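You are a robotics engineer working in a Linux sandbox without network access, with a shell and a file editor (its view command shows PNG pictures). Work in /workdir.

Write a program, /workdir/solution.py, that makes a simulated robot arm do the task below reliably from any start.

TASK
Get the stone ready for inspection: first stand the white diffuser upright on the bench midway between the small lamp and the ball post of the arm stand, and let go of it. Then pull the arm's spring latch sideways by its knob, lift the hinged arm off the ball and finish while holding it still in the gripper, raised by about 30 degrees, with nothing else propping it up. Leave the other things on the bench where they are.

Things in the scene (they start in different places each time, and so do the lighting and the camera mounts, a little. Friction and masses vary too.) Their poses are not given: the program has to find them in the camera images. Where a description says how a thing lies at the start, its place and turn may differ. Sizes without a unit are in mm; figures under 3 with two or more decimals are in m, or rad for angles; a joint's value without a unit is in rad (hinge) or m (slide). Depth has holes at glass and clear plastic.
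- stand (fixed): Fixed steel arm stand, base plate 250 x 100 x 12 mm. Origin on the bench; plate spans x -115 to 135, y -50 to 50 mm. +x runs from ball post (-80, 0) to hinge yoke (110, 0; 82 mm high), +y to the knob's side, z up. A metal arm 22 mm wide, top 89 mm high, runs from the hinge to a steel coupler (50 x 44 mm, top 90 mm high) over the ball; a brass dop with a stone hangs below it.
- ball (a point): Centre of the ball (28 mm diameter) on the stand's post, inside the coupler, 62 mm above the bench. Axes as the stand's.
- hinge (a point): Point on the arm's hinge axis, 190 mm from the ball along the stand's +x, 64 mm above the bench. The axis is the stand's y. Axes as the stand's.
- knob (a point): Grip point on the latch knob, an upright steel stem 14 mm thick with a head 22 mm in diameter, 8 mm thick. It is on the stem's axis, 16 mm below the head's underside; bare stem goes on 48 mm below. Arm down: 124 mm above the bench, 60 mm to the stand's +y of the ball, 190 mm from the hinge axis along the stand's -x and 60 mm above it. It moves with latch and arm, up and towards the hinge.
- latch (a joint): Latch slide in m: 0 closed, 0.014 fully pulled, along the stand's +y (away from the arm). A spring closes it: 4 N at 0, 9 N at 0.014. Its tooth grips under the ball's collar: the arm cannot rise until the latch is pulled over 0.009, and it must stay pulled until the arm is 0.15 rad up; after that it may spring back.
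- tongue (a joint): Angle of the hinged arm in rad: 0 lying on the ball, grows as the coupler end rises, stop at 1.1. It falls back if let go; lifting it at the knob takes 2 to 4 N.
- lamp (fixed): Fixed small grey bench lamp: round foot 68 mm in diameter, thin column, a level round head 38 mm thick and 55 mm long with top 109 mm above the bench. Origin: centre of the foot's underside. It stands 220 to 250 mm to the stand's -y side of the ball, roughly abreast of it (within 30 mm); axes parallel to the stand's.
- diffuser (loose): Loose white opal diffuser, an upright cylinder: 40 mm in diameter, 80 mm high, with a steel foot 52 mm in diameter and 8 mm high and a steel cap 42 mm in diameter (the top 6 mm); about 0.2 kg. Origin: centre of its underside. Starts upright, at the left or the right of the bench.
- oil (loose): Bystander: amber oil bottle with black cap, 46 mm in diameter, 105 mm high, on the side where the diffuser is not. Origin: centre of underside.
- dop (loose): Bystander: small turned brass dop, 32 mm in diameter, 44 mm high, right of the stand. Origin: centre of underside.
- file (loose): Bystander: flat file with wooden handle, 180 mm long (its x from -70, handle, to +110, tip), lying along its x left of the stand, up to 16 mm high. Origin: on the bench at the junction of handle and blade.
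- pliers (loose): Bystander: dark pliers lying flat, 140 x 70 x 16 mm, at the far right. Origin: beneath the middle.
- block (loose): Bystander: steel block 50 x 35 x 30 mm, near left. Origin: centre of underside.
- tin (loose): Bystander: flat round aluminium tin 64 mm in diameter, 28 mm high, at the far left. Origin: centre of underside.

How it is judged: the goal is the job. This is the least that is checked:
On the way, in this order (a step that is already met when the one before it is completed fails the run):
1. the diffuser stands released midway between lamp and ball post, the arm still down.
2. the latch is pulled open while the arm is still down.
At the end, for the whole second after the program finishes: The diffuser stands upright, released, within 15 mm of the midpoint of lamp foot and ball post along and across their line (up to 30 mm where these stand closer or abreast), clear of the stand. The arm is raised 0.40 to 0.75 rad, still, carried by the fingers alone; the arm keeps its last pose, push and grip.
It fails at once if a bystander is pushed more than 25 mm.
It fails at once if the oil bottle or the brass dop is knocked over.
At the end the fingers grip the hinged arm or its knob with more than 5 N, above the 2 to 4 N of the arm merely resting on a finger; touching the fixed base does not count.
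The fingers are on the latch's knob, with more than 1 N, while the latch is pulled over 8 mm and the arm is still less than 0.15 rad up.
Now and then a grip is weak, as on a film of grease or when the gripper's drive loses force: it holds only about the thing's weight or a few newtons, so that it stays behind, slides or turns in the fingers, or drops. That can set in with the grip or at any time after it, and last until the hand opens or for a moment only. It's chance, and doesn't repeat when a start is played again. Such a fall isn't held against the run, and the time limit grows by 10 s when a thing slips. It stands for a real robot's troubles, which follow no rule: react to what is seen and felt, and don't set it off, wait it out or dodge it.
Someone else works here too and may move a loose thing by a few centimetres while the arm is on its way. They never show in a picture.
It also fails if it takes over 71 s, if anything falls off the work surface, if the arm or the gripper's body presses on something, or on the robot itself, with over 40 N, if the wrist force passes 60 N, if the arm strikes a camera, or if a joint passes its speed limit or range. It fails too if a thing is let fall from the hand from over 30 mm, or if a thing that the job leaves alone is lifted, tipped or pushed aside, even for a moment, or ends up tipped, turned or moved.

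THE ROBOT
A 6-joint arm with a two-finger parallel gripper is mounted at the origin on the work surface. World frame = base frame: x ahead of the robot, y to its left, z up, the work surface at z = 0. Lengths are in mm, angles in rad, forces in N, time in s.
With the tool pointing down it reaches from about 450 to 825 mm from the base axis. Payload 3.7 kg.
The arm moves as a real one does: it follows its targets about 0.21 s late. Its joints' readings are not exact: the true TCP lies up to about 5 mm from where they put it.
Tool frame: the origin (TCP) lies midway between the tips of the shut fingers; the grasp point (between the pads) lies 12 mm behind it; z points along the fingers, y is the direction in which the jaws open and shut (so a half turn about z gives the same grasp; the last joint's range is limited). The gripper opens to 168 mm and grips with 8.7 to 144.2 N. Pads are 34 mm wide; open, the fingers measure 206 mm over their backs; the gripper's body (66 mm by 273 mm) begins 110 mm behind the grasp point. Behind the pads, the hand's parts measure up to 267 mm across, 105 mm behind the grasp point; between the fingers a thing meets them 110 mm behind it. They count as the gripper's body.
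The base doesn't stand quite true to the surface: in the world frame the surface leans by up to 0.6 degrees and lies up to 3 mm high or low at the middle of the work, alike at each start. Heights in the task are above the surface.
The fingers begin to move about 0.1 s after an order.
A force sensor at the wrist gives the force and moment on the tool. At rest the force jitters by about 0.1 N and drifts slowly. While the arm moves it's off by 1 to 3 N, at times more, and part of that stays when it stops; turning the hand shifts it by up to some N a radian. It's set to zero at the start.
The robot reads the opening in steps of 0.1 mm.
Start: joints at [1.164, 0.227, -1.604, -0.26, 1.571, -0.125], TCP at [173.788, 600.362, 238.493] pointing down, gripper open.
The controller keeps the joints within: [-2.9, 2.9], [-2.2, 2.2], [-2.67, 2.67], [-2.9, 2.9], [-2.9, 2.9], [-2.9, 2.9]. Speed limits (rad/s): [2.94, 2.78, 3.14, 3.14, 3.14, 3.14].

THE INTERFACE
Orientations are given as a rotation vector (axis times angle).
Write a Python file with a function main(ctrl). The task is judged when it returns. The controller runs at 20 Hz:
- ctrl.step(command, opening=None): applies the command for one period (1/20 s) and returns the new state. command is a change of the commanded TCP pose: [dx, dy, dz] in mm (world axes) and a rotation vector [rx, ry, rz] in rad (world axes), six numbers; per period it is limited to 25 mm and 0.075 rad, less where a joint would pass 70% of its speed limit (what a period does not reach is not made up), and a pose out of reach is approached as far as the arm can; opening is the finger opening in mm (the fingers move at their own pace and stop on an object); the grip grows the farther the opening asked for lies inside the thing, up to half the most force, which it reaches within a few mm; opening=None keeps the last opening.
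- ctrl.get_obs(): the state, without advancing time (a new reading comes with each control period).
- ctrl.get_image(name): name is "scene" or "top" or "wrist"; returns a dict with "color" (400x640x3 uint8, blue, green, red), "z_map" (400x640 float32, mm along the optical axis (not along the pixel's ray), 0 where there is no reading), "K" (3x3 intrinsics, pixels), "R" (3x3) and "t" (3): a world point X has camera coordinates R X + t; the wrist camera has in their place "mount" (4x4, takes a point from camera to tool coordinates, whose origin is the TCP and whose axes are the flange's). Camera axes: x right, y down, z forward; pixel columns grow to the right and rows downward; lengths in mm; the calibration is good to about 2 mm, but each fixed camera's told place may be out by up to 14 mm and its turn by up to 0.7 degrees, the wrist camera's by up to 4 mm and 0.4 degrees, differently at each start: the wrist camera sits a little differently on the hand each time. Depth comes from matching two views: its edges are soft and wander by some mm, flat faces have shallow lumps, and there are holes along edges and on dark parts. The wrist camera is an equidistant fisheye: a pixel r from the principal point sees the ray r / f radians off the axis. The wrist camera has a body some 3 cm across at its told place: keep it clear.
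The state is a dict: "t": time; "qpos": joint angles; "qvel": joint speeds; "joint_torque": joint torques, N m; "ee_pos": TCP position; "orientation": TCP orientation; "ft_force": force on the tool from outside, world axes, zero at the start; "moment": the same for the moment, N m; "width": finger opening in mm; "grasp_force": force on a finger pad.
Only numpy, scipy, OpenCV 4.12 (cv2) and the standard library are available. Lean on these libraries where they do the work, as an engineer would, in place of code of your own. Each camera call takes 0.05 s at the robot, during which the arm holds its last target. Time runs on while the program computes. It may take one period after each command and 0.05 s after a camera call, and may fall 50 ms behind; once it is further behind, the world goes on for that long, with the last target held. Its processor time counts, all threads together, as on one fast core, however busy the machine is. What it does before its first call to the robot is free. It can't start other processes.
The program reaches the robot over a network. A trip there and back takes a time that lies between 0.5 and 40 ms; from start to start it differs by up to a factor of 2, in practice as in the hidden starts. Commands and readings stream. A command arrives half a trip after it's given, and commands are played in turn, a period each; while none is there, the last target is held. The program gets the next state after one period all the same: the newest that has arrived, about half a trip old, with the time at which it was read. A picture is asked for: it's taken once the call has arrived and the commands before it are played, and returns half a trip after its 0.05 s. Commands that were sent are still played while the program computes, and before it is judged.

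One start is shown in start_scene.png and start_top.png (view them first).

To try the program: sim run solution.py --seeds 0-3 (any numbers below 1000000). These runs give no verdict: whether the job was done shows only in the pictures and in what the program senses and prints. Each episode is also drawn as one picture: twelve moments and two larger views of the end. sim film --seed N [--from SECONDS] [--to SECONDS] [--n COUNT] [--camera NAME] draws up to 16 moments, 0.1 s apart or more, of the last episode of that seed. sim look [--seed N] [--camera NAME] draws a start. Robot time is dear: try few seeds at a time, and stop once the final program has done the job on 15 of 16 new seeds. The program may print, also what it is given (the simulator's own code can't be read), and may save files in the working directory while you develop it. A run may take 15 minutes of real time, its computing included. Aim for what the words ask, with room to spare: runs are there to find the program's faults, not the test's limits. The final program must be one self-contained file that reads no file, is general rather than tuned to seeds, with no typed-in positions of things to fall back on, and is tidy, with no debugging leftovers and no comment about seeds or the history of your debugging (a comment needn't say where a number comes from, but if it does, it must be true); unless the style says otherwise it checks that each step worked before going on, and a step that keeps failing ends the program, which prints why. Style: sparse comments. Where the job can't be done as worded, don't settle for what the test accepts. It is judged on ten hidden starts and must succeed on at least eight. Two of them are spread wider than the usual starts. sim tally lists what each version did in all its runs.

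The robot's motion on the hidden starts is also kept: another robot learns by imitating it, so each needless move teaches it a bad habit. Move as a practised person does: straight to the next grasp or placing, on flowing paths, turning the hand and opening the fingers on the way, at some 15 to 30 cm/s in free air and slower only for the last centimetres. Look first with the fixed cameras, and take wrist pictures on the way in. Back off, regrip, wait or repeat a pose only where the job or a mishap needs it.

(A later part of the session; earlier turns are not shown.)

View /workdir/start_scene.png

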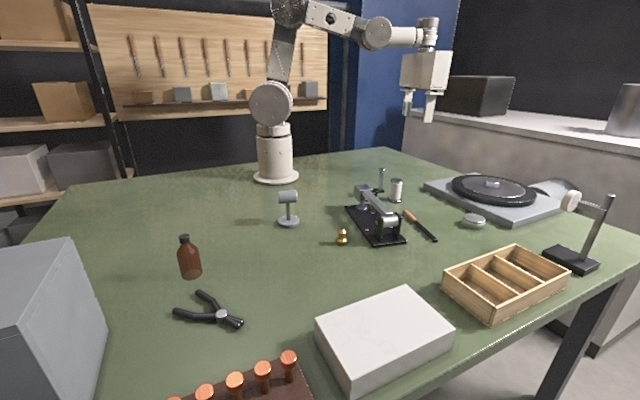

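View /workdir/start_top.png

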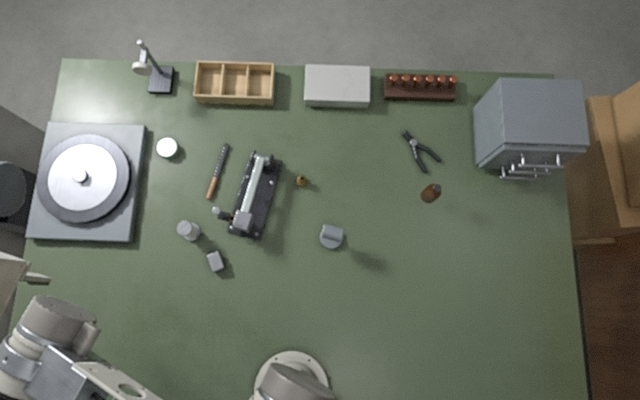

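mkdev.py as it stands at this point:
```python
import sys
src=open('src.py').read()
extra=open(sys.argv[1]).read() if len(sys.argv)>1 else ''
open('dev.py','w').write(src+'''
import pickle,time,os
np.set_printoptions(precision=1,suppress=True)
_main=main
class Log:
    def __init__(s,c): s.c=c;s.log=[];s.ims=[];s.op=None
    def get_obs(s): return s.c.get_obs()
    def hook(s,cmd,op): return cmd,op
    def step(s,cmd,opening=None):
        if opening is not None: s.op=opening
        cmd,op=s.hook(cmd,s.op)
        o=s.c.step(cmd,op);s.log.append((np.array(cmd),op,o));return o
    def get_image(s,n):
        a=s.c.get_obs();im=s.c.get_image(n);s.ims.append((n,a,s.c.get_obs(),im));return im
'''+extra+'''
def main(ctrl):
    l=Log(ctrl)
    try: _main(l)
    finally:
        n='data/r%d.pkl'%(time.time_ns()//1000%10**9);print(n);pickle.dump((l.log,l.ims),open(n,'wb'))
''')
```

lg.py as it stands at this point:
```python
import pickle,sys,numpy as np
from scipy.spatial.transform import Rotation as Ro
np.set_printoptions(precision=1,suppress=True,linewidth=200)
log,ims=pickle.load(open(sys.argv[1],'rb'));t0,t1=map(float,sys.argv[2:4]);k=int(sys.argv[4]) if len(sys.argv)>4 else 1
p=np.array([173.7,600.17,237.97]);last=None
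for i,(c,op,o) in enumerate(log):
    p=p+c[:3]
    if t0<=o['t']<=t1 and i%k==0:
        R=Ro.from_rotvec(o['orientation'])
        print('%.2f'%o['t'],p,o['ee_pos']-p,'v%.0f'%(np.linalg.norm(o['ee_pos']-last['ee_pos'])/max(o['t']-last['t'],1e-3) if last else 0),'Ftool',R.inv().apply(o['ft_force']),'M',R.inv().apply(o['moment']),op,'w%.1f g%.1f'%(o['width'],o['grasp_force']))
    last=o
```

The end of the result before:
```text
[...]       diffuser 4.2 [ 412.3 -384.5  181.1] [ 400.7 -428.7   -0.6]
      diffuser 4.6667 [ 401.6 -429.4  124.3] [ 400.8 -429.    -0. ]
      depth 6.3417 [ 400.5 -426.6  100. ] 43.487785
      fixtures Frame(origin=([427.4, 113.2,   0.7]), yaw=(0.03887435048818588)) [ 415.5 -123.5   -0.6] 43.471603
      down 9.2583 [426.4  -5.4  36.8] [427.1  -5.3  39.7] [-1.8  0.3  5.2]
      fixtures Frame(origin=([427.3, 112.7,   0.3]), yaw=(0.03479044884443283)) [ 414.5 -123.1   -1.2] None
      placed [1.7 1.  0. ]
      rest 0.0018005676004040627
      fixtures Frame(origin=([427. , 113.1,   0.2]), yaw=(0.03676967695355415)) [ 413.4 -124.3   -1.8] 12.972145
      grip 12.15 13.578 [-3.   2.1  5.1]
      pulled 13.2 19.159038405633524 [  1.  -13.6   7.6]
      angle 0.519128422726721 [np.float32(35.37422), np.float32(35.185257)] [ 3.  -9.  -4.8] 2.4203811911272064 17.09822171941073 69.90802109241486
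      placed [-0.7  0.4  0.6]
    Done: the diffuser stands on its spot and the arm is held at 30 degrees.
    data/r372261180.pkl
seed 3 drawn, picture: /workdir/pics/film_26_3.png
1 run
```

```bash
cd /workdir; mk(){ (echo "$1"; cat inj.py) > x.txt; python3 mkdev.py x.txt; }
mk "DD,DN,DW,KD,KN,KW=6,14,39.2,45,30,13.7"; sim run dev.py --seeds 12 2>&1 | sed 's/np.float64//g; s/array//g'
mk "DD,DN,DW,KD,KN,KW=1,12,41,22,12,17"; sim run dev.py --seeds 13 2>&1 | sed 's/np.float64//g; s/array//g'
```

```text
seed 12: ran (24.41 s)
  peaks (forces smoothed over 0.04 s; joint_speed as a share of its limit): {'wrist_N': 23.54, 'joint_speed': 0.39}
  printed:
    start Frame(origin=([439.1,  52.2,   0. ]), yaw=(-0.17143836617469788)) [ 381.7 -180.8    0. ] [ 448.2 -245.7    0. ]
      diffuser 3.4333 [ 436.9 -168.3  183.5] [ 452.2 -254.8    1. ]
      diffuser 3.95 [ 451.5 -252.1  120.8] [ 453.4 -256.    -0. ]
      depth 5.6083 [ 452.4 -254.    97.4] 43.697853
      weak the grip on the diffuser went weak 5.6583
      down 7.025 [ 453.4 -256.    33.7] [ 453.9 -256.1   36.7] [-0.3  0.3  2.6]
    7.3 s: the grip on the diffuser went weak
      depth 8.7083 [ 452.4 -253.7  100.4] 43.666008
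      fixtures Frame(origin=([442. ,  43.4,   0.8]), yaw=(-0.20783880352973938)) [ 386.6 -190.3   -1.1] 43.629265
      down 10.825 [414.4 -73.4  33.4] [415.1 -73.1  36.4] [-0.4  0.5  3.1]
      fixtures Frame(origin=([442.5,  44.3,   3.7]), yaw=(-0.20838765799999237)) [ 386.7 -189.5    1.8] None
      placed [1.8 1.2 0. ]
      rest -0.002534919392133239
      fixtures Frame(origin=([440.6,  44.3,   0.3]), yaw=(-0.20837944746017456)) [ 384.9 -191.9   -2. ] 9.217339
      grip 13.7583 13.578 [-3.1  0.1  5.7]
      pulled 14.7583 18.645286826171258 [ -3.7 -14.1   9. ]
      weak the grip on the knob went weak 16.2083
    18.6 s: the grip on the knob went weak
      rest -0.0029768314492195913
      fixtures Frame(origin=([440.9,  44.1,   0.9]), yaw=(-0.2087032049894333)) [ 385.  -190.    -1.4] 35.587624
      grip 19.325 13.578 [-1.6 -0.6  2.4]
      pulled 20.325 18.661742933778108 [ -5.6 -12.8   1.1]
      angle 0.5153955097304213 [np.float32(35.385124), np.float32(35.408257)] [-0.8 -9.  -5.5] 2.193785585767366 16.795602111927323 70.098145455122
      placed [-1.4  2.9  1.5]
    Done: the diffuser stands on its spot and the arm is held at 30 degrees.
    data/r408100114.pkl
seed 12 drawn, picture: /workdir/pics/film_27_12.png
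1 run
seed 13: ran (19.58 s)
  peaks (forces smoothed over 0.04 s; joint_speed as a share of its limit): {'wrist_N': 20.36, 'joint_speed': 0.34}; upsets: ['diffuser was moved 32 mm at 0.9 s']
  printed:
    start Frame(origin=([504.7, 119.1,   0. ]), yaw=(-0.146423801779747)) [449.4 -91.8   0. ] [401.9 420.    0. ]
      diffuser 1.2917 [334.4 475.1 164.6] None
      diffuser 1.7583 [396.8 425.3 119.5] [377.5 386.1   1.9]
      weak the grip on the diffuser went weak 3.1083
      down 3.775 [377.6 386.1  34.8] [378.  386.3  36.9] [-1.3 -1.7  6.6]
    4.0 s: the grip on the diffuser went weak
      depth 5.4583 [377.6 385.3 100.2] 44.133514
      fixtures Frame(origin=([499. , 112.3,   2. ]), yaw=(-0.15427741408348083)) [ 441.3 -101.7    1.3] 44.15648
      down 8.575 [470.2   5.3  33.8] [471.2   5.5  36.8] [-0.7  0.6  7.3]
      fixtures Frame(origin=([497.9, 111.5,   1.5]), yaw=(-0.1576024293899536)) [ 441.6 -102.     0.8] None
      placed [2.  1.5 0. ]
      rest -0.00039994206154680967
      fixtures Frame(origin=([497. , 112.6,   1.2]), yaw=(-0.1613740772008896)) [ 439.7 -100.1    0.3] 11.808762
      grip 11.4667 13.578 [-0.4  1.9  3. ]
      pulled 12.5167 19.148228639005275 [ -3.9 -13.9   9.2]
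      weak the grip on the knob went weak 12.6667
    13.8 s: the grip on the knob went weak
      rest -0.0006420847876528191
      fixtures Frame(origin=([497.5, 113.5,   1.9]), yaw=(-0.1541103720664978)) [ 440.6 -100.6    1. ] 35.85839
      grip 14.5833 13.578 [-3.3 -2.1  4.6]
      pulled 15.4833 17.655233268212022 [ -5.8 -12.9   5.2]
      angle 0.5201770356802846 [np.float32(35.25408), np.float32(35.220184)] [ 0.7 -9.5 -6. ] 1.9152946711711227 15.466637550490107 68.01549129188061
      placed [-0.8 -0.1  0.6]
    Done: the diffuser stands on its spot and the arm is held at 30 degrees.
    data/r430679994.pkl
seed 13 drawn, picture: /workdir/pics/film_28_13.png
1 run
```

```bash
cd /workdir; python3 lg.py data/r430679994.pkl 1.2 3.1 | cut -c1-80; python3 - <<'E'
import pickle,cv2,numpy as np
log,ims=pickle.load(open('data/r430679994.pkl','rb'))
cv2.imwrite('pics/w.png',np.hstack([ims[j][3]['color'] for j in (2,3)]))
E
```

View /workdir/pics/w.png

```text
1.23 [363.8 450.1 146.3] [-43.   35.8  25. ] v278 Ftool [-0.4 -0.4  1.5] M [-0. 
1.34 [373.1 442.7 140.3] [-28.9  24.5  19.2] v276 Ftool [0.5 0.4 0.6] M [-0.2  0
1.39 [381.  436.5 134.6] [-28.9  23.8  20.1] v231 Ftool [1.5 0.3 2.3] M [-0.2 -0
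1.44 [387.7 431.2 129.1] [-28.8  23.5  21.8] v192 Ftool [0.6 0.2 0.7] M [-0. -0.
1.49 [393.2 426.9 123.6] [-27.5  22.8  23.6] v184 Ftool [ 0.5 -0.1 -0.4] M [ 0. 
1.54 [397.5 423.5 118. ] [-24.8  21.1  25.1] v191 Ftool [-0.2  0.3 -0.8] M [-0. 
1.59 [400.6 421.  111.7] [-21.3  18.3  26.6] v195 Ftool [ 1.1  0.1 -0.7] M [-0.1
1.64 [401.9 420.  104.5] [-16.3  14.3  28.6] v192 Ftool [ 1.1  0.6 -0.4] M [-0.1
1.69 [401.9 420.   97. ] [-10.8   9.8  30.5] v180 Ftool [ 0.5  2.4 -0.5] M [-0.1
1.81 [397.4 415.5  96.6] [ 2.1  7.3 16.4] v155 Ftool [0.2 1.1 0. ] M [-0.2  0.1 
1.86 [391.1 409.2  95.9] [ 9.5 11.7 11. ] v131 Ftool [0.6 1.2 1. ] M [-0.1  0.1 
1.91 [385.3 402.2  94. ] [14.8 16.8  8.1] v105 Ftool [1.1 1.1 1.4] M [-0.1  0.2 
1.96 [381.1 395.5  90.2] [16.9 20.9  8.4] v96 Ftool [1.6 0.7 1.1] M [-0.   0.2  
2.01 [378.6 390.6  84.5] [15.9 22.2 11.7] v112 Ftool [1.5 0.8 1.3] M [0.  0.1 0.
2.06 [377.3 387.5  77.2] [13.3 20.8 17.4] v123 Ftool [0.2 0.  0.3] M [ 0.  0. -0
2.11 [376.9 385.9  69.8] [10.4 17.7 23.4] v119 Ftool [-0.4  0.1 -0.7] M [ 0.  -0
2.16 [376.8 385.3  62.3] [ 7.8 13.9 28.6] v111 Ftool [-1.   0.  -1.4] M [ 0.  -0
2.21 [377.  385.3  55.9] [ 5.8 10.2 31.3] v113 Ftool [-1.4  0.3 -0.9] M [-0.  -0
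2.26 [377.2 385.4  50.9] [ 4.3  7.1 31.1] v122 Ftool [-1.   1.6 -1.2] M [-0.  -0
2.31 [377.4 385.7  47.1] [ 3.1  4.6 28.6] v136 Ftool [-0.3  0.3 -0.5] M [-0.  -0
2.36 [377.5 385.8  44.1] [ 2.1  2.7 24.7] v144 Ftool [-0.4 -0.1  0.8] M [-0.  -0
2.41 [377.5 386.   41.7] [ 1.2  1.3 20.3] v138 Ftool [-0.3 -0.2  0.7] M [-0.  -0
2.46 [377.5 386.   39.9] [ 0.5  0.4 16.2] v120 Ftool [ 0.1 -0.1  1.1] M [-0. -0.
2.51 [377.6 386.1  38.5] [ 0.1 -0.  12.8] v97 Ftool [-0.4 -0.   1. ] M [-0. -0. 
2.56 [377.6 386.1  37.5] [-0.1 -0.1 10.2] v74 Ftool [ 0.5 -0.5  0.7] M [-0. -0. 
2.61 [377.5 386.1  36.9] [ 0.  -0.1  8. ] v56 Ftool [ 0.6 -0.2  0.4] M [-0.  0. 
2.66 [377.5 386.1  36.9] [0.2 0.  5.9] v42 Ftool [0.4 0.2 0.6] M [-0. -0.  0.] 0
2.71 [377.5 386.1  36.9] [0.3 0.1 4.3] v32 Ftool [0.8 0.4 0.4] M [-0.  0.  0.] 0
2.76 [377.5 386.1  36.9] [0.3 0.2 3.1] v24 Ftool [ 0.4 -0.1  0.2] M [-0.  0. -0.
2.81 [377.5 386.1  36.9] [0.4 0.2 2.3] v15 Ftool [ 0.5 -0.1  0.2] M [-0.  0. -0.
2.86 [377.5 386.1  36.9] [0.4 0.2 1.9] v8 Ftool [0.5 0.2 0.1] M [-0. -0.  0.] 0.
2.91 [377.5 386.1  36.9] [0.5 0.3 1.7] v4 Ftool [ 0.4 -0.1  0.1] M [-0. -0.  0.]
2.96 [377.5 386.1  36.9] [0.6 0.4 1.7] v3 Ftool [-0.1 -0.4 -2.2] M [ 0.2 -0.2  0
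3.01 [377.5 386.1  38.6] [ 0.7  0.4 -0.1] v2 Ftool [-0.2 -0.1 -3. ] M [ 0.1 -0.2
3.06 [377.5 386.1  42.1] [ 0.7  0.5 -3.6] v1 Ftool [-0.4 -0.1 -5. ] M [ 0.1 -0.3
```

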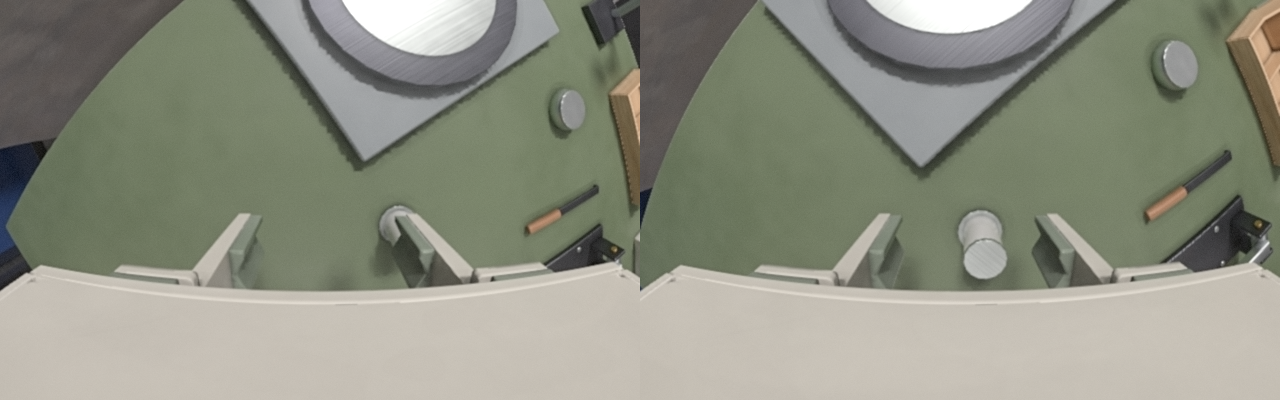

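```bash
cd /workdir; cat > build.sh <<'E'
grep -v '#DEV' src.py | sed 's/except HeldMishap as weak:/except HeldMishap:/' > solution.py
python3 -m pyflakes solution.py 2>/dev/null; python3 -c "import solution"; awk 'length>115{print FILENAME": "FNR}' solution.py; wc -l solution.py
E
sh build.sh; sed -n '1,45p;300,900p' solution.py
```

```text
solution.py: 709
917 solution.py
"""Stand the diffuser between lamp and ball post, then unlatch and raise the hinged arm."""
from collections import Counter
from dataclasses import dataclass
from itertools import product

import cv2
import numpy as np
from scipy.spatial.transform import Rotation, Slerp

DT = 0.05
UP = np.array([0.0, 0.0, 1.0])

# Things, in mm. Stand coordinates have their origin on the bench under the ball.
DIFFUSER_HEIGHT, CAP_RADIUS, FOOT_RADIUS = 80.0, 21.0, 26.0
HINGE = np.array([190.0, 0.0, 64.0])
KNOB_Y, KNOB_TOP, HEAD_RADIUS = 60.0, 148.0, 11.0
ARM_TOP, LAMP_TOP, LAMP_Y = 89.0, 109.0, -235.0

# Robot.
PAD_HALF_WIDTH, PAD_LENGTH, FINGER_THICKNESS = 17.0, 63.5, 19.0
SHOULDER_Z, SIDE_OFFSET, WRIST_LINK, TOOL_LENGTH = 309.6, 78.0, 230.2, 313.4
SHORTEST_SPAN, LONGEST_SPAN, INNER_RADIUS = 180.0, 640.0, 380.0
EXPOSURE_AGE = 0.05

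# Plan. A depth is how far the fingertips reach below a thing's top.
SPEED, APPROACH_SPEED, ACCELERATION, TURN_SPEED = 280.0, 150.0, 700.0, 0.7
DIFFUSER_OPENING, DIFFUSER_DEPTH, DIFFUSER_WIDTHS = 100.0, 45.0, (32.0, 46.0)
KNOB_OPENING, KNOB_DEPTH, KNOB_WIDTHS = 70.0, 36.0, (9.0, 25.0)
FIRM_GRIP, BUMP_FORCE, LATCH_STOP_FORCE, JAM_FORCE = 30.0, 15.0, 11.5, 14.0
PLACE_TOLERANCE = 10.0
LIFT_ANGLE, ANGLE_TOLERANCE = np.radians(30), np.radians(3)
ATTEMPTS = 5


class Mishap(Exception):
    """A step went wrong and may be tried again."""


class HeldMishap(Mishap):
    """A mishap with the thing still between the fingers: it must be put back first."""


class Failure(Exception):
    """The job can't go on."""

    """Centre of the lamp's foot, which lies under the middle of its head."""
    for blob in blobs(view.band(LAMP_TOP - 11, LAMP_TOP + 7, stand.world([0, LAMP_Y, 0]), 100), 40):
        low, high = np.percentile(stand.local(blob)[:, :2], [1, 99], axis=0)
        if high[0] - low[0] > 22 and 40 < high[1] - low[1] < 70:
            return view.on_bench(stand.world([*(low + high) / 2, 0]))
    return None


def arm_angle(view, stand):
    """The hinged arm's angle, from the top of its bar."""
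    p = stand.local(view.points) - HINGE
    reach = np.hypot(p[:, 0], p[:, 2])
    bar = (abs(p[:, 1]) < 7) & (reach > 60) & (reach < 150) & (p[:, 0] < 0) & (p[:, 2] > 15)
    if bar.sum() < 50:
        return None
    return np.median(np.arctan2(p[bar, 2], -p[bar, 0]) - np.arcsin((ARM_TOP - HINGE[2]) / reach[bar]))


# -------------------------------------------------------------------- motion

def within_reach(pos, rot):
    """Whether the arm can take a pose well inside its range, its wrist clear of its base."""
    x, _, z = rot.as_matrix().T
    wrist = pos - TOOL_LENGTH * z
    if norm(wrist[:2]) < 250:
        return False
    base = azimuth(wrist) - np.arcsin(SIDE_OFFSET / norm(wrist[:2]))
    link = np.cross(z, direction(base + np.pi / 2))
    if norm(link) < 0.45:
        return False
    forearm_end = wrist - WRIST_LINK * link / norm(link)
    out, up = forearm_end @ direction(base), forearm_end[2] - SHOULDER_Z
    last_joint = np.arctan2(np.cross(link, x) @ z, link @ x)
    clear_of_base = up > 0 or (out > 190 and up > -150)
    return SHORTEST_SPAN < np.hypot(out, up) < LONGEST_SPAN and abs(last_joint) < 2.3 and clear_of_base


def downward_rotation(pos, yaw):
    """The hand pointing down at `pos`, leaning outwards only as far as the elbow needs near the base."""
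    for lean in np.radians(range(0, 16, 2)):
        rot = Rotation.from_rotvec(lean * direction(azimuth(pos) + np.pi / 2)) * hand_rotation(yaw)
        if within_reach(pos, rot):
            return rot
    raise Failure(f"the place at {pos[0]:.0f}, {pos[1]:.0f} is out of reach")


def hand_points(opening):
    """Points on the fingers, the gripper's body and the camera, in tool coordinates."""
    inner, outer = opening / 2, opening / 2 + FINGER_THICKNESS
    return np.array([
        *product((-PAD_HALF_WIDTH, PAD_HALF_WIDTH), (-outer, -inner, inner, outer), (0, -35, -70)),
        *product((-33, 0, 33), np.linspace(-137, 137, 13), (-115, -170, -225)),
        *product((105,), (-25, 15), (-200, -240))])


def ground_track(start, goal, u):
    """Points in x and y at the shares `u` of the way, bowed outwards if it passes near the base."""
    a, chord = start[:2], (goal - start)[:2]
    outward = np.array([-chord[1], chord[0]]) / max(norm(chord), 1e-6)
    outward *= np.sign(outward @ a)
    nearest = min(INNER_RADIUS, norm(a) - 1, norm(goal[:2]) - 1)

    def track(bow, u):
        return a + np.outer(u, chord) + np.outer(4 * u * (1 - u), bow * outward)

    bow = next((b for b in range(0, 200, 10) if norm(track(b, np.linspace(0, 1, 30))).min() > nearest), 200)
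    return track(bow, u)


def arch(start, goal, height, rise, drop):
    """Path up, across at `height` and down, straight for the first `rise` and the last `drop` mm."""
    span = max(norm((goal - start)[:2]), 1e-3)
    lead = min(90.0 / span, 0.5)
    first, last = max(height, start[2]), height
    if span < 60:
        last = first
    u = np.linspace(0, 1, 25)[:, None]

    def corner(p, q, r):
        return (1 - u) ** 2 * np.array(p) + 2 * u * (1 - u) * np.array(q) + u ** 2 * np.array(r)

    a, b = np.array([0, first]), np.array([1, last])
    share, z = np.vstack([
        [0, start[2]],
        corner([0, min(start[2] + rise, first)], a, a + lead * (b - a)),
        a + (lead + (1 - 2 * lead) * u) * (b - a),
        corner(b - lead * (b - a), b, [1, min(goal[2] + drop, last)]),
        [1, goal[2]]]).T
    return np.column_stack([ground_track(start, goal, share), z])


class Move:
    """A path along which the hand turns over the shares `turn` of its length."""

    def __init__(self, path, start_rot, end_rot, turn=(0.0, 0.8)):
        self.path, self.turn = path, turn
        self.distance = np.r_[0, np.cumsum(norm(np.diff(path, axis=0)))]
        self.length = max(self.distance[-1], 1e-3)
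        self.slerp = Slerp([0, 1], Rotation.concatenate([start_rot, end_rot]))
        angle = max((end_rot * start_rot.inv()).magnitude(), 1e-6)
        self.cruise = min(SPEED, TURN_SPEED * self.length * (turn[1] - turn[0]) / angle)

    def pose(self, done):
        pos = np.array([np.interp(done, self.distance, column) for column in self.path.T])
        return pos, self.slerp(smoothstep((done / self.length - self.turn[0]) / np.ptp(self.turn)))

    def poses(self):
        return (self.pose(done) for done in np.linspace(0, self.length, 25))


class Robot:
    def __init__(self, ctrl):
        self.ctrl = ctrl
        self.obs = ctrl.get_obs()
        self.pos = self.actual_pos
        self.rot = Rotation.from_rotvec(self.obs["orientation"])
        self.force_offset = np.zeros(3)
        self.camera_error = mount_error(tool_points(ctrl.get_image("wrist")), self.obs["width"])

    @property
    def actual_pos(self):
        return np.array(self.obs["ee_pos"])

    @property
    def force(self):
        return np.array(self.obs["ft_force"]) - self.force_offset

    def holds(self, widths):
        return widths[0] < self.obs["width"] < widths[1] and self.obs["grasp_force"] > FIRM_GRIP

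    def has_lost(self, widths):
        return self.obs["width"] < widths[0]

    def step(self, pos=None, rot=None, opening=None):
        pos = self.pos if pos is None else pos
        rot = self.rot if rot is None else rot
        self.obs = self.ctrl.step(np.r_[pos - self.pos, (rot * self.rot.inv()).as_rotvec()], opening)
        self.pos, self.rot = pos, rot

    def wait(self, seconds, opening=None, until=lambda: False):
        for _ in range(round(seconds / DT)):
            self.step(opening=opening)
            if until():
                return True
        return False

    def stop(self):
        """Take the target back to where the hand is."""
        target = self.actual_pos
        while norm(target - self.pos) > 0.1:
            self.step(self.pos + (target - self.pos) * min(1, 18 / norm(target - self.pos)))

    def grip(self, widths):
        """Close the fingers, zeroing the wrist force while they are still on their way."""
        self.wait(0.15, 0.0)
        self.force_offset += self.force
        self.wait(1.0, until=lambda: self.obs["grasp_force"] > FIRM_GRIP)
        return self.holds(widths)

    def release(self, opening):
        free = min(self.obs["width"] + 6, opening - 1)
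        if not self.wait(1.5, opening, lambda: self.obs["width"] > free):
            raise Failure("the fingers don't open")

    def survey(self, camera):
        image = self.ctrl.get_image(camera)
        R = np.asarray(image["R"])
        return View(transform(camera_points(image), R.T, -R.T @ image["t"]))

    def look(self):
        before = self.obs
        image = self.ctrl.get_image("wrist")
        after = self.obs = self.ctrl.get_obs()
        u = np.clip(1 - EXPOSURE_AGE / max(after["t"] - before["t"], 1e-3), 0, 1)
        pos = (1 - u) * np.asarray(before["ee_pos"]) + u * np.asarray(after["ee_pos"])
        rot = Slerp([0, 1], Rotation.from_rotvec([before["orientation"], after["orientation"]]))(u)

        points = tool_points(image) - np.float32(self.camera_error)[:, None]
        x, y, z = points
        between = z[(abs(x) < 12) & (abs(y) < 8) & (z > -75) & (z < 5)]
        out = abs(y) - after["width"] / 2
        hand = (z < -100) | ((z < 4) & (abs(x) < 30) & (out > -3) & (out < FINGER_THICKNESS + 12))
        return View(transform(points[:, ~hand], rot.as_matrix(), pos),
                    -np.median(between) if len(between) > 200 else None)

    def follow(self, move, opening=None, end_opening=None, looks=(), until=lambda left: False):
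        """Run a move; True if `until` ended it early.

        `looks` pairs a distance left with a function that gets a wrist view there and may return
        a better end point.
        """
        looks = list(looks)
        done = speed = 0.0
        wanted, shift, drift = np.zeros(3), np.zeros(3), np.zeros(3)
        while done < move.length or norm(wanted - shift) > 0.3:
            left = move.length - done
            if looks and left + norm(self.pos - self.actual_pos) <= looks[0][0]:
                end = looks.pop(0)[1](self.look())
                if end is not None:
                    wanted = end - move.path[-1]
            drift += 0.6 * (np.clip(8 * (wanted - shift), -150, 150) - drift)
            shift = shift + drift * DT
            limit = min(move.cruise, APPROACH_SPEED + 2.5 * max(left - 90, 0), 14 + 4.5 * left)
            if left < 100:
                limit /= 1 + (norm((wanted - shift)[:2]) / 12) ** 2
            speed = min(limit, speed + ACCELERATION * DT)
            done = min(move.length, done + speed * DT)
            pos, rot = move.pose(done)
            self.step(pos + shift, rot, end_opening if end_opening and left < 10 else opening)
            if until(move.length - done):
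                return True
            if norm(self.force) > BUMP_FORCE:
                self.stop()
                raise Mishap("the hand ran into something")
        return False

    def set_down(self, move, looks=(), watch=lambda left: None):
        """Carry the diffuser along a move that ends at the bench, and let go once it is felt to stand."""
        forces = []

        def landed(left):
            if self.has_lost(DIFFUSER_WIDTHS):
                raise Mishap("the diffuser slipped out of the fingers")
            watch(left)
            forces.append(self.force[2])
            return left < 50 and forces[-1] - np.median(forces[-10:]) > (3.5 if left < 5 else 8)

        if not self.follow(move, looks=looks, until=landed):
            # A weak grip slides and hides the touch, so the search ends well below the bench.
            for _ in range(30):
                self.step(self.pos - 6 * DT * UP)
                if landed(0):
                    break
        self.stop()
        self.release(KNOB_OPENING)


class KnobHold:
    """The hand on the knob, posed by the arm's angle and the latch's slide."""

    def __init__(self, robot, stand, angle=0.0, slide=0.0):
        self.robot, self.stand = robot, stand
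        self.rest_angle = self.angle = angle
        self.rest_slide = self.slide = slide
        self.give = 0.0
        for self.lean in np.radians([0, -4, 4, -8, 8, -12]):
            if within_reach(*self.pose(0.0)) and within_reach(*self.pose(LIFT_ANGLE)):
                break

    def outward(self, angle):
        radius = raised([0, 0, KNOB_TOP], angle) - HINGE
        return radius / norm(radius)

    def pose(self, angle):
        head = raised([0, KNOB_Y + self.slide, KNOB_TOP], angle) + self.give * self.outward(angle)
        rot = hand_rotation(self.stand.yaw, angle + self.lean)
        return self.stand.world(head) + rot.apply(KNOB_DEPTH * UP), rot

    def step(self):
        """One period, yielding along the arm and off the latch's stop; returns the pull and the lift."""
        force = self.stand.axes.T @ self.robot.force
        outward = self.outward(self.angle)
        pull, lift = -force[1], force @ np.cross(outward, [0, 1, 0])
        self.give += 0.2 * DT * (force @ outward)
        self.slide -= 0.5 * DT * max(pull - LATCH_STOP_FORCE, 0)
        self.robot.step(*self.pose(self.angle))
        if self.robot.has_lost(KNOB_WIDTHS):
            raise Mishap("the knob slipped out of the fingers")
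        return pull, lift

    def firm_step(self):
        forces = self.step()
        if not self.robot.holds(KNOB_WIDTHS):
            raise HeldMishap("the grip on the knob went weak")
        return forces

    def sweep(self, angle, seconds):
        """Steps of a smooth turn of the arm to `angle`."""
        start = self.angle
        for u in np.linspace(0, 1, max(round(seconds / DT), 1) + 1)[1:]:
            self.angle = start + (angle - start) * smoothstep(u)
            yield

    def pull_latch(self):
        while self.slide < 28:
            self.slide += DT * np.interp(self.slide, [0, 2, 12, 16], [15, 30, 30, 10])
            if self.firm_step()[0] > LATCH_STOP_FORCE and self.slide > 10:
                self.slide -= 1.0
                return
        raise HeldMishap("the latch's stop was not felt")

    def lift(self):
        for _ in self.sweep(LIFT_ANGLE, 2.0):
            if self.firm_step()[1] > JAM_FORCE:
                raise HeldMishap("the arm doesn't come up")

    def hold(self, seconds):
        for _ in range(round(seconds / DT)):
            self.firm_step()

    def put_back(self):
        for _ in self.sweep(self.rest_angle, 2.2 * np.sqrt(abs(self.angle - self.rest_angle))):
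            if self.step()[1] < -JAM_FORCE:
                self.robot.stop()
                return
        for self.slide in np.linspace(self.slide, self.rest_slide, 10):
            self.step()


# ----------------------------------------------------------------------- job

class Job:
    def __init__(self, ctrl):
        self.robot = Robot(ctrl)
        self.stand = self.diffuser = None
        for camera in ("top", "top", "scene") * 3:
            view = self.robot.survey(camera)
            if self.stand is None:
                self.stand, self.lamp = find_fixtures(view) or (None, None)
                things = view.band(9, 215)
            if self.stand is not None:
                self.diffuser = find_diffuser(view, self.stand)
            if self.diffuser is not None:
                break
        else:
            raise Failure("the fixed cameras don't show stand, lamp and diffuser")
        # The bench is closer to the base's level than the fixed cameras can tell.
        self.stand.origin[2] = self.lamp[2] = self.diffuser[2] = 0.0
        self.things = things[norm(things[:, :2] - self.diffuser[:2]) > 42]
        self.things_origin = self.stand.origin
        self.placed = self.checked = False

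    def run(self):
        mishaps = Counter()
        while True:
            try:
                if not self.placed:
                    self.move_diffuser(again=bool(mishaps))
                return self.raise_arm()
            except Mishap as mishap:
                print(f"{self.robot.obs['t']:.1f} s: {mishap}")
                step = "raise the arm" if self.placed else "place the diffuser"
                mishaps[step] += 1
                if mishaps[step] == ATTEMPTS:
                    raise Failure(f"could not {step} in {ATTEMPTS} tries: {mishap}") from None

    @property
    def spot(self):
        return (self.stand.origin + self.lamp) / 2

    def update_fixtures(self, view):
        stand = refine_stand(view, self.stand)
        if stand is None:
            return False
        lamp = find_lamp(view, stand)
        self.lamp = self.lamp + stand.origin - self.stand.origin if lamp is None else lamp
        self.stand = stand
        return True

    def obstacles(self, margin):
        shift = [*(self.stand.origin - self.things_origin)[:2], 0]
        return HeightMap(self.things + shift).widen(margin)

    def route(self, goal, rot, drop=60.0, hang=0.0, turn=(0.0, 0.8), start=None):
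        """A move over all that stands on the way, with `hang` mm of load below the fingertips."""
        pos, start_rot = start or (self.robot.pos, self.robot.rot)
        upright = min(rot.apply(-UP)[2], start_rot.apply(-UP)[2]) > 0.95
        if upright and not hang and norm((goal - pos)[:2]) < 20:
            return Move(np.array([pos, goal]), start_rot, rot, turn)
        highest = self.obstacles(75).under(ground_track(pos, goal, np.linspace(0, 1, 60))).max()
        height = max(highest + 30, DIFFUSER_HEIGHT + 50) + hang
        return Move(arch(pos, goal, max(height, goal[2]), 60.0, drop), start_rot, rot, turn)

    # The diffuser.

    def move_diffuser(self, again):
        if again and self.robot.holds(DIFFUSER_WIDTHS):
            return self.place_diffuser(from_bench=False)
        if again:
            self.recover_diffuser()
        if not self.placed:
            self.pick_diffuser()
            self.place_diffuser(from_bench=True)

    def free_yaw(self, goal):
        """The hand's yaw nearest to straight out from the base at which it fits at `goal`."""
        obstacles, hand = self.obstacles(25), hand_points(DIFFUSER_OPENING)

        def cost(turn):
            points = goal + hand_rotation(azimuth(goal) + turn).apply(hand)
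            return abs(turn) + max(0, 8 + (obstacles.under(points) - points[:, 2]).max())

        return azimuth(goal) + min(np.linspace(-np.pi / 2, np.pi / 2, 13), key=cost)

    def pick_diffuser(self):
        robot = self.robot
        grip = (DIFFUSER_HEIGHT - DIFFUSER_DEPTH) * UP

        def refine(view, must_show=False):
            found = find_diffuser(view, self.stand, self.diffuser, 110)
            if found is not None:
                self.diffuser = found
            elif must_show:
                raise Mishap("the diffuser is not where it was")
            return self.diffuser + grip

        goal = self.diffuser + grip
        move = self.route(goal, downward_rotation(goal, self.free_yaw(goal)), drop=70)
        looks = [(210, refine), (105, lambda view: refine(view, must_show=True))]
        robot.follow(move, DIFFUSER_OPENING, end_opening=65.0, looks=[look for look in looks if look[0] < move.length])
        if not robot.grip(DIFFUSER_WIDTHS):
            robot.release(DIFFUSER_OPENING)
            raise Mishap("no firm grip on the diffuser")

    def place_diffuser(self, from_bench):
        robot = self.robot
        start = robot.pos
        depth = DIFFUSER_DEPTH if from_bench else robot.look().held_depth or DIFFUSER_DEPTH

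        def see_grip(view):
            nonlocal depth
            depth = view.held_depth or 0.0
            if depth < DIFFUSER_DEPTH - 8:
                raise HeldMishap("the diffuser slid in the fingers")

        def feel_grip(left):
            if from_bench and left > move.length - 150 and not robot.holds(DIFFUSER_WIDTHS):
                raise HeldMishap("the grip on the diffuser went weak")

        def refine(view):
            self.update_fixtures(view)
            return view.on_bench(self.spot) + above_foot(view.held_depth or depth)

        def above_foot(depth):
            axis = rot.apply(-UP)
            return (DIFFUSER_HEIGHT - depth - 1) * axis + FOOT_RADIUS * norm(axis[:2]) * UP

        hang = DIFFUSER_HEIGHT - depth
        rot = downward_rotation(self.spot + hang * UP, self.stand.yaw)
        move = self.route(self.spot + above_foot(depth), rot, hang=hang, turn=(0.1, 0.8))
        looks = [(move.length - 40, see_grip)] if from_bench else []
        try:
            robot.set_down(move, looks + [(125, refine)], feel_grip)
        except HeldMishap:
            robot.stop()
            depth = robot.look().held_depth or 0.0
            goal = start + (DIFFUSER_DEPTH - depth - 1) * UP
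            above = [*goal[:2], max(goal[2], robot.pos[2])]
            robot.set_down(Move(np.array([robot.pos, above, goal]), robot.rot, robot.rot))
            raise
        self.placed, self.checked = True, False

    def check_diffuser(self, view, must_show):
        found = find_diffuser(view, self.stand, self.spot, 90)
        if found is not None or must_show:
            self.placed = found is not None and norm((found - self.spot)[:2]) < PLACE_TOLERANCE
        return self.placed

    def look_down_on(self, point):
        radius = np.clip(norm(point[:2]) - 50, INNER_RADIUS, 700)
        goal = radius * direction(azimuth(point)) + 230 * UP
        self.robot.follow(self.route(goal, hand_rotation(azimuth(point)), drop=0, turn=(0.25, 1.0)),
                          DIFFUSER_OPENING)
        self.robot.wait(0.2)

    def recover_diffuser(self):
        """Find the diffuser after a mishap, and stand it up if it has toppled."""
        robot = self.robot
        robot.wait(1.0, DIFFUSER_OPENING, lambda: robot.obs["width"] > DIFFUSER_OPENING - 25)
        lay = None
        for _ in range(30):
            view = robot.look()
            standing = find_diffuser(view, self.stand)
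            if standing is not None:
                self.diffuser = standing
                return
            lying = find_lying_diffuser(view)
            if lying is None:
                self.look_down_on(self.sight_diffuser())
            elif norm((lying[0] - robot.pos)[:2]) > 130:
                self.look_down_on(lying[0])
            elif lay is None or norm(lying[0] - lay[0]) > 2:
                robot.wait(0.3)
            else:
                self.right_diffuser(*lying)
                if self.placed:
                    return
                lying = None
            lay = lying
        raise Failure("the diffuser can't be found at rest")

    def sight_diffuser(self):
        """Roughly where the fixed cameras see the diffuser, or else the place under the hand."""
        for camera in ("top", "scene"):
            view = self.robot.survey(camera)
            standing, lying = find_diffuser(view, self.stand), find_lying_diffuser(view)
            if standing is not None or lying:
                return lying[0] if standing is None else standing
        return self.robot.pos

    def plan_righting(self, middle, yaw):
        """A leaning grasp on the lying diffuser, and where the hand, a quarter turn on, stands it."""
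        obstacles, crowded, hand = self.obstacles(10), self.obstacles(45), hand_points(DIFFUSER_OPENING - 20)

        def fits(pos, rot):
            points = pos + rot.apply(hand)
            return within_reach(pos, rot) and (points[:, 2] - middle[2] > obstacles.under(points) + 1).all()

        def passable(move):
            return all(fits(*pose) for pose in move.poses())

        nearby = middle + np.array(list(product(range(-180, 181, 60), range(-180, 181, 60), [0])))
        nearby = nearby[(crowded.under(nearby) == 0) & (norm(nearby) > 430) & (norm(nearby) < 700)]
        places = [self.spot, *sorted(nearby, key=lambda p: norm(p - middle) + norm(p - self.spot))]
        cone = np.arctan((FOOT_RADIUS - CAP_RADIUS) / DIFFUSER_HEIGHT)
        upright = Rotation.from_rotvec((np.pi / 2 + cone) * np.cross(direction(yaw), UP))
        axis_height = (FOOT_RADIUS + CAP_RADIUS) / 2
        grasps = []
        for lean, flip in product(np.radians([40, 30, 20, 10]), (0, np.pi)):
            rot = hand_rotation(yaw, lean) * Rotation.from_euler("z", flip)
            depth = (axis_height - 4 - PAD_HALF_WIDTH * np.sin(lean)) / np.cos(lean)
            pos = middle + axis_height * UP + rot.apply(depth * UP)
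            if fits(pos, rot) and passable(approach := self.route(pos, rot, turn=(0.0, 0.65))):
                grasps.append((approach, pos, rot, depth))
        for place, (approach, pos, rot, depth), turn in product(
                places, grasps, sorted(np.radians(range(-165, 181, 15)), key=abs)):
            end_rot = Rotation.from_euler("z", turn) * upright * rot
            end = place + (DIFFUSER_HEIGHT / 2 - 1) * UP + end_rot.apply(depth * UP)
            if fits(end, end_rot):
                carry = self.route(end, end_rot, hang=40, turn=(0.15, 0.8), start=(pos, rot))
                if passable(carry):
                    return approach, carry, place
        raise Failure("the toppled diffuser lies where the hand can't stand it up")

    def right_diffuser(self, middle, yaw):
        robot = self.robot
        approach, carry, place = self.plan_righting(middle, yaw)
        robot.follow(approach, DIFFUSER_OPENING - 20)
        if not robot.grip(DIFFUSER_WIDTHS):
            robot.release(DIFFUSER_OPENING - 20)
            raise Mishap("no firm grip on the lying diffuser")
        robot.set_down(carry)
        self.placed, self.checked = norm(place - self.spot) < 1, False
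        if not self.placed:
            self.look_down_on(place)

    # The hinged arm.

    def reach_knob(self):
        """Bring the open fingers round the knob, checking the diffuser's place on the way."""
        robot = self.robot
        hold = KnobHold(robot, self.stand)

        def check_placing(view):
            self.update_fixtures(view)
            if not self.check_diffuser(view, must_show=True):
                raise Mishap("the diffuser doesn't stand on its spot")
            self.checked = True
            return KnobHold(robot, self.stand).pose(0.0)[0]

        def refine(view):
            nonlocal hold
            angle = arm_angle(view, self.stand)
            if angle is not None and angle > 0.02:
                knob = find_knob(view, self.stand, angle)
                if knob is None:
                    raise Mishap("the knob is not in sight")
                hold = KnobHold(robot, self.stand, angle, self.stand.local(view.on_bench(knob))[1] - KNOB_Y)
            elif self.update_fixtures(view):
                hold = KnobHold(robot, self.stand)
            else:
                raise Mishap("the knob is not in sight")
            return hold.pose(hold.angle)[0]

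        move = self.route(*hold.pose(0.0), drop=25, turn=(0.25, 0.8))
        looks = [] if self.checked else [(move.length - 105, check_placing)]
        robot.follow(move, KNOB_OPENING, looks=looks + [(28, refine)])
        return hold

    def raise_arm(self):
        robot = self.robot
        hold = self.reach_knob()
        try:
            if not robot.grip(KNOB_WIDTHS):
                raise Mishap("no firm grip on the knob")
            try:
                hold.pull_latch()
                hold.lift()
                self.check_arm(hold)
            except HeldMishap:
                hold.put_back()
                raise
        except Mishap:
            robot.wait(1.0, KNOB_OPENING, lambda: robot.obs["width"] > KNOB_OPENING - 20)
            raise

    def check_arm(self, hold):
        depths = []
        for _ in range(2):
            hold.hold(0.3)
            view = self.robot.look()
```

```bash
cd /workdir; python3 - <<'E'
s=open('src.py').read()
def rep(a,b):
    global s
    assert s.count(a)==1,(a,s.count(a))
    s=s.replace(a,b)
rep('''        robot.follow(move, DIFFUSER_OPENING, end_opening=65.0, looks=[look for look in looks if look[0] < move.length])
''','''        looks = [look for look in looks if look[0] < move.length]
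        robot.follow(move, DIFFUSER_OPENING, end_opening=65.0, looks=looks)
''')
rep('''    def holds(self, widths):
        return widths[0] < self.obs["width"] < widths[1] and self.obs["grasp_force"] > FIRM_GRIP''','''    def holds(self, widths, force=FIRM_GRIP):
        return widths[0] < self.obs["width"] < widths[1] and self.obs["grasp_force"] > force''')
rep("if again and self.robot.holds(DIFFUSER_WIDTHS):","if again and self.robot.holds(DIFFUSER_WIDTHS, force=0.5):")
open('src.py','w').write(s)
E
sh build.sh; sim run solution.py --seeds 100-107
```

```text
918 solution.py
seed 100: ran (15.25 s)
  peaks (forces smoothed over 0.04 s; joint_speed as a share of its limit): {'wrist_N': 21.66, 'joint_speed': 0.31}
  printed:
    Done: the diffuser stands on its spot and the arm is held at 30 degrees.
seed 101: ran (15.32 s)
  peaks (forces smoothed over 0.04 s; joint_speed as a share of its limit): {'wrist_N': 19.83, 'joint_speed': 0.34}
  printed:
    Done: the diffuser stands on its spot and the arm is held at 30 degrees.
seed 102: ran (15.01 s)
  peaks (forces smoothed over 0.04 s; joint_speed as a share of its limit): {'wrist_N': 20.96, 'joint_speed': 0.37}; upsets: ['diffuser was moved 26 mm at 1.5 s']
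  printed:
    Done: the diffuser stands on its spot and the arm is held at 30 degrees.
seed 103: ran (15.27 s)
  peaks (forces smoothed over 0.04 s; joint_speed as a share of its limit): {'wrist_N': 22.7, 'joint_speed': 0.29}; upsets: ['diffuser was moved 18 mm at 1.0 s']
  printed:
    Done: the diffuser stands on its spot and the arm is held at 30 degrees.
seed 104: ran (17.45 s)
  peaks (forces smoothed over 0.04 s; joint_speed as a share of its limit): {'wrist_N': 20.71, 'joint_speed': 0.32}
  printed:
    Done: the diffuser stands on its spot and the arm is held at 30 degrees.
seed 105: ran (16.4 s)
  peaks (forces smoothed over 0.04 s; joint_speed as a share of its limit): {'wrist_N': 19.93, 'joint_speed': 0.32}; upsets: ['diffuser was moved 29 mm at 3.5 s']
  printed:
    Done: the diffuser stands on its spot and the arm is held at 30 degrees.
seed 106: ran (16.75 s)
  peaks (forces smoothed over 0.04 s; joint_speed as a share of its limit): {'wrist_N': 19.51, 'joint_speed': 0.29}
  printed:
    Done: the diffuser stands on its spot and the arm is held at 30 degrees.
seed 107: ran (17.61 s)
  peaks (forces smoothed over 0.04 s; joint_speed as a share of its limit): {'wrist_N': 22.59, 'joint_speed': 0.28}
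  printed:
    4.3 s: the grip on the diffuser went weak
    Done: the diffuser stands on its spot and the arm is held at 30 degrees.
seed 100 drawn, picture: /workdir/pics/film_36_100.png
seed 101 drawn, picture: /workdir/pics/film_36_101.png
seed 102 drawn, picture: /workdir/pics/film_36_102.png
seed 103 drawn, picture: /workdir/pics/film_36_103.png
seed 104 drawn, picture: /workdir/pics/film_36_104.png
seed 105 drawn, picture: /workdir/pics/film_36_105.png
seed 106 drawn, picture: /workdir/pics/film_36_106.png
seed 107 drawn, picture: /workdir/pics/film_36_107.png
8 run
```

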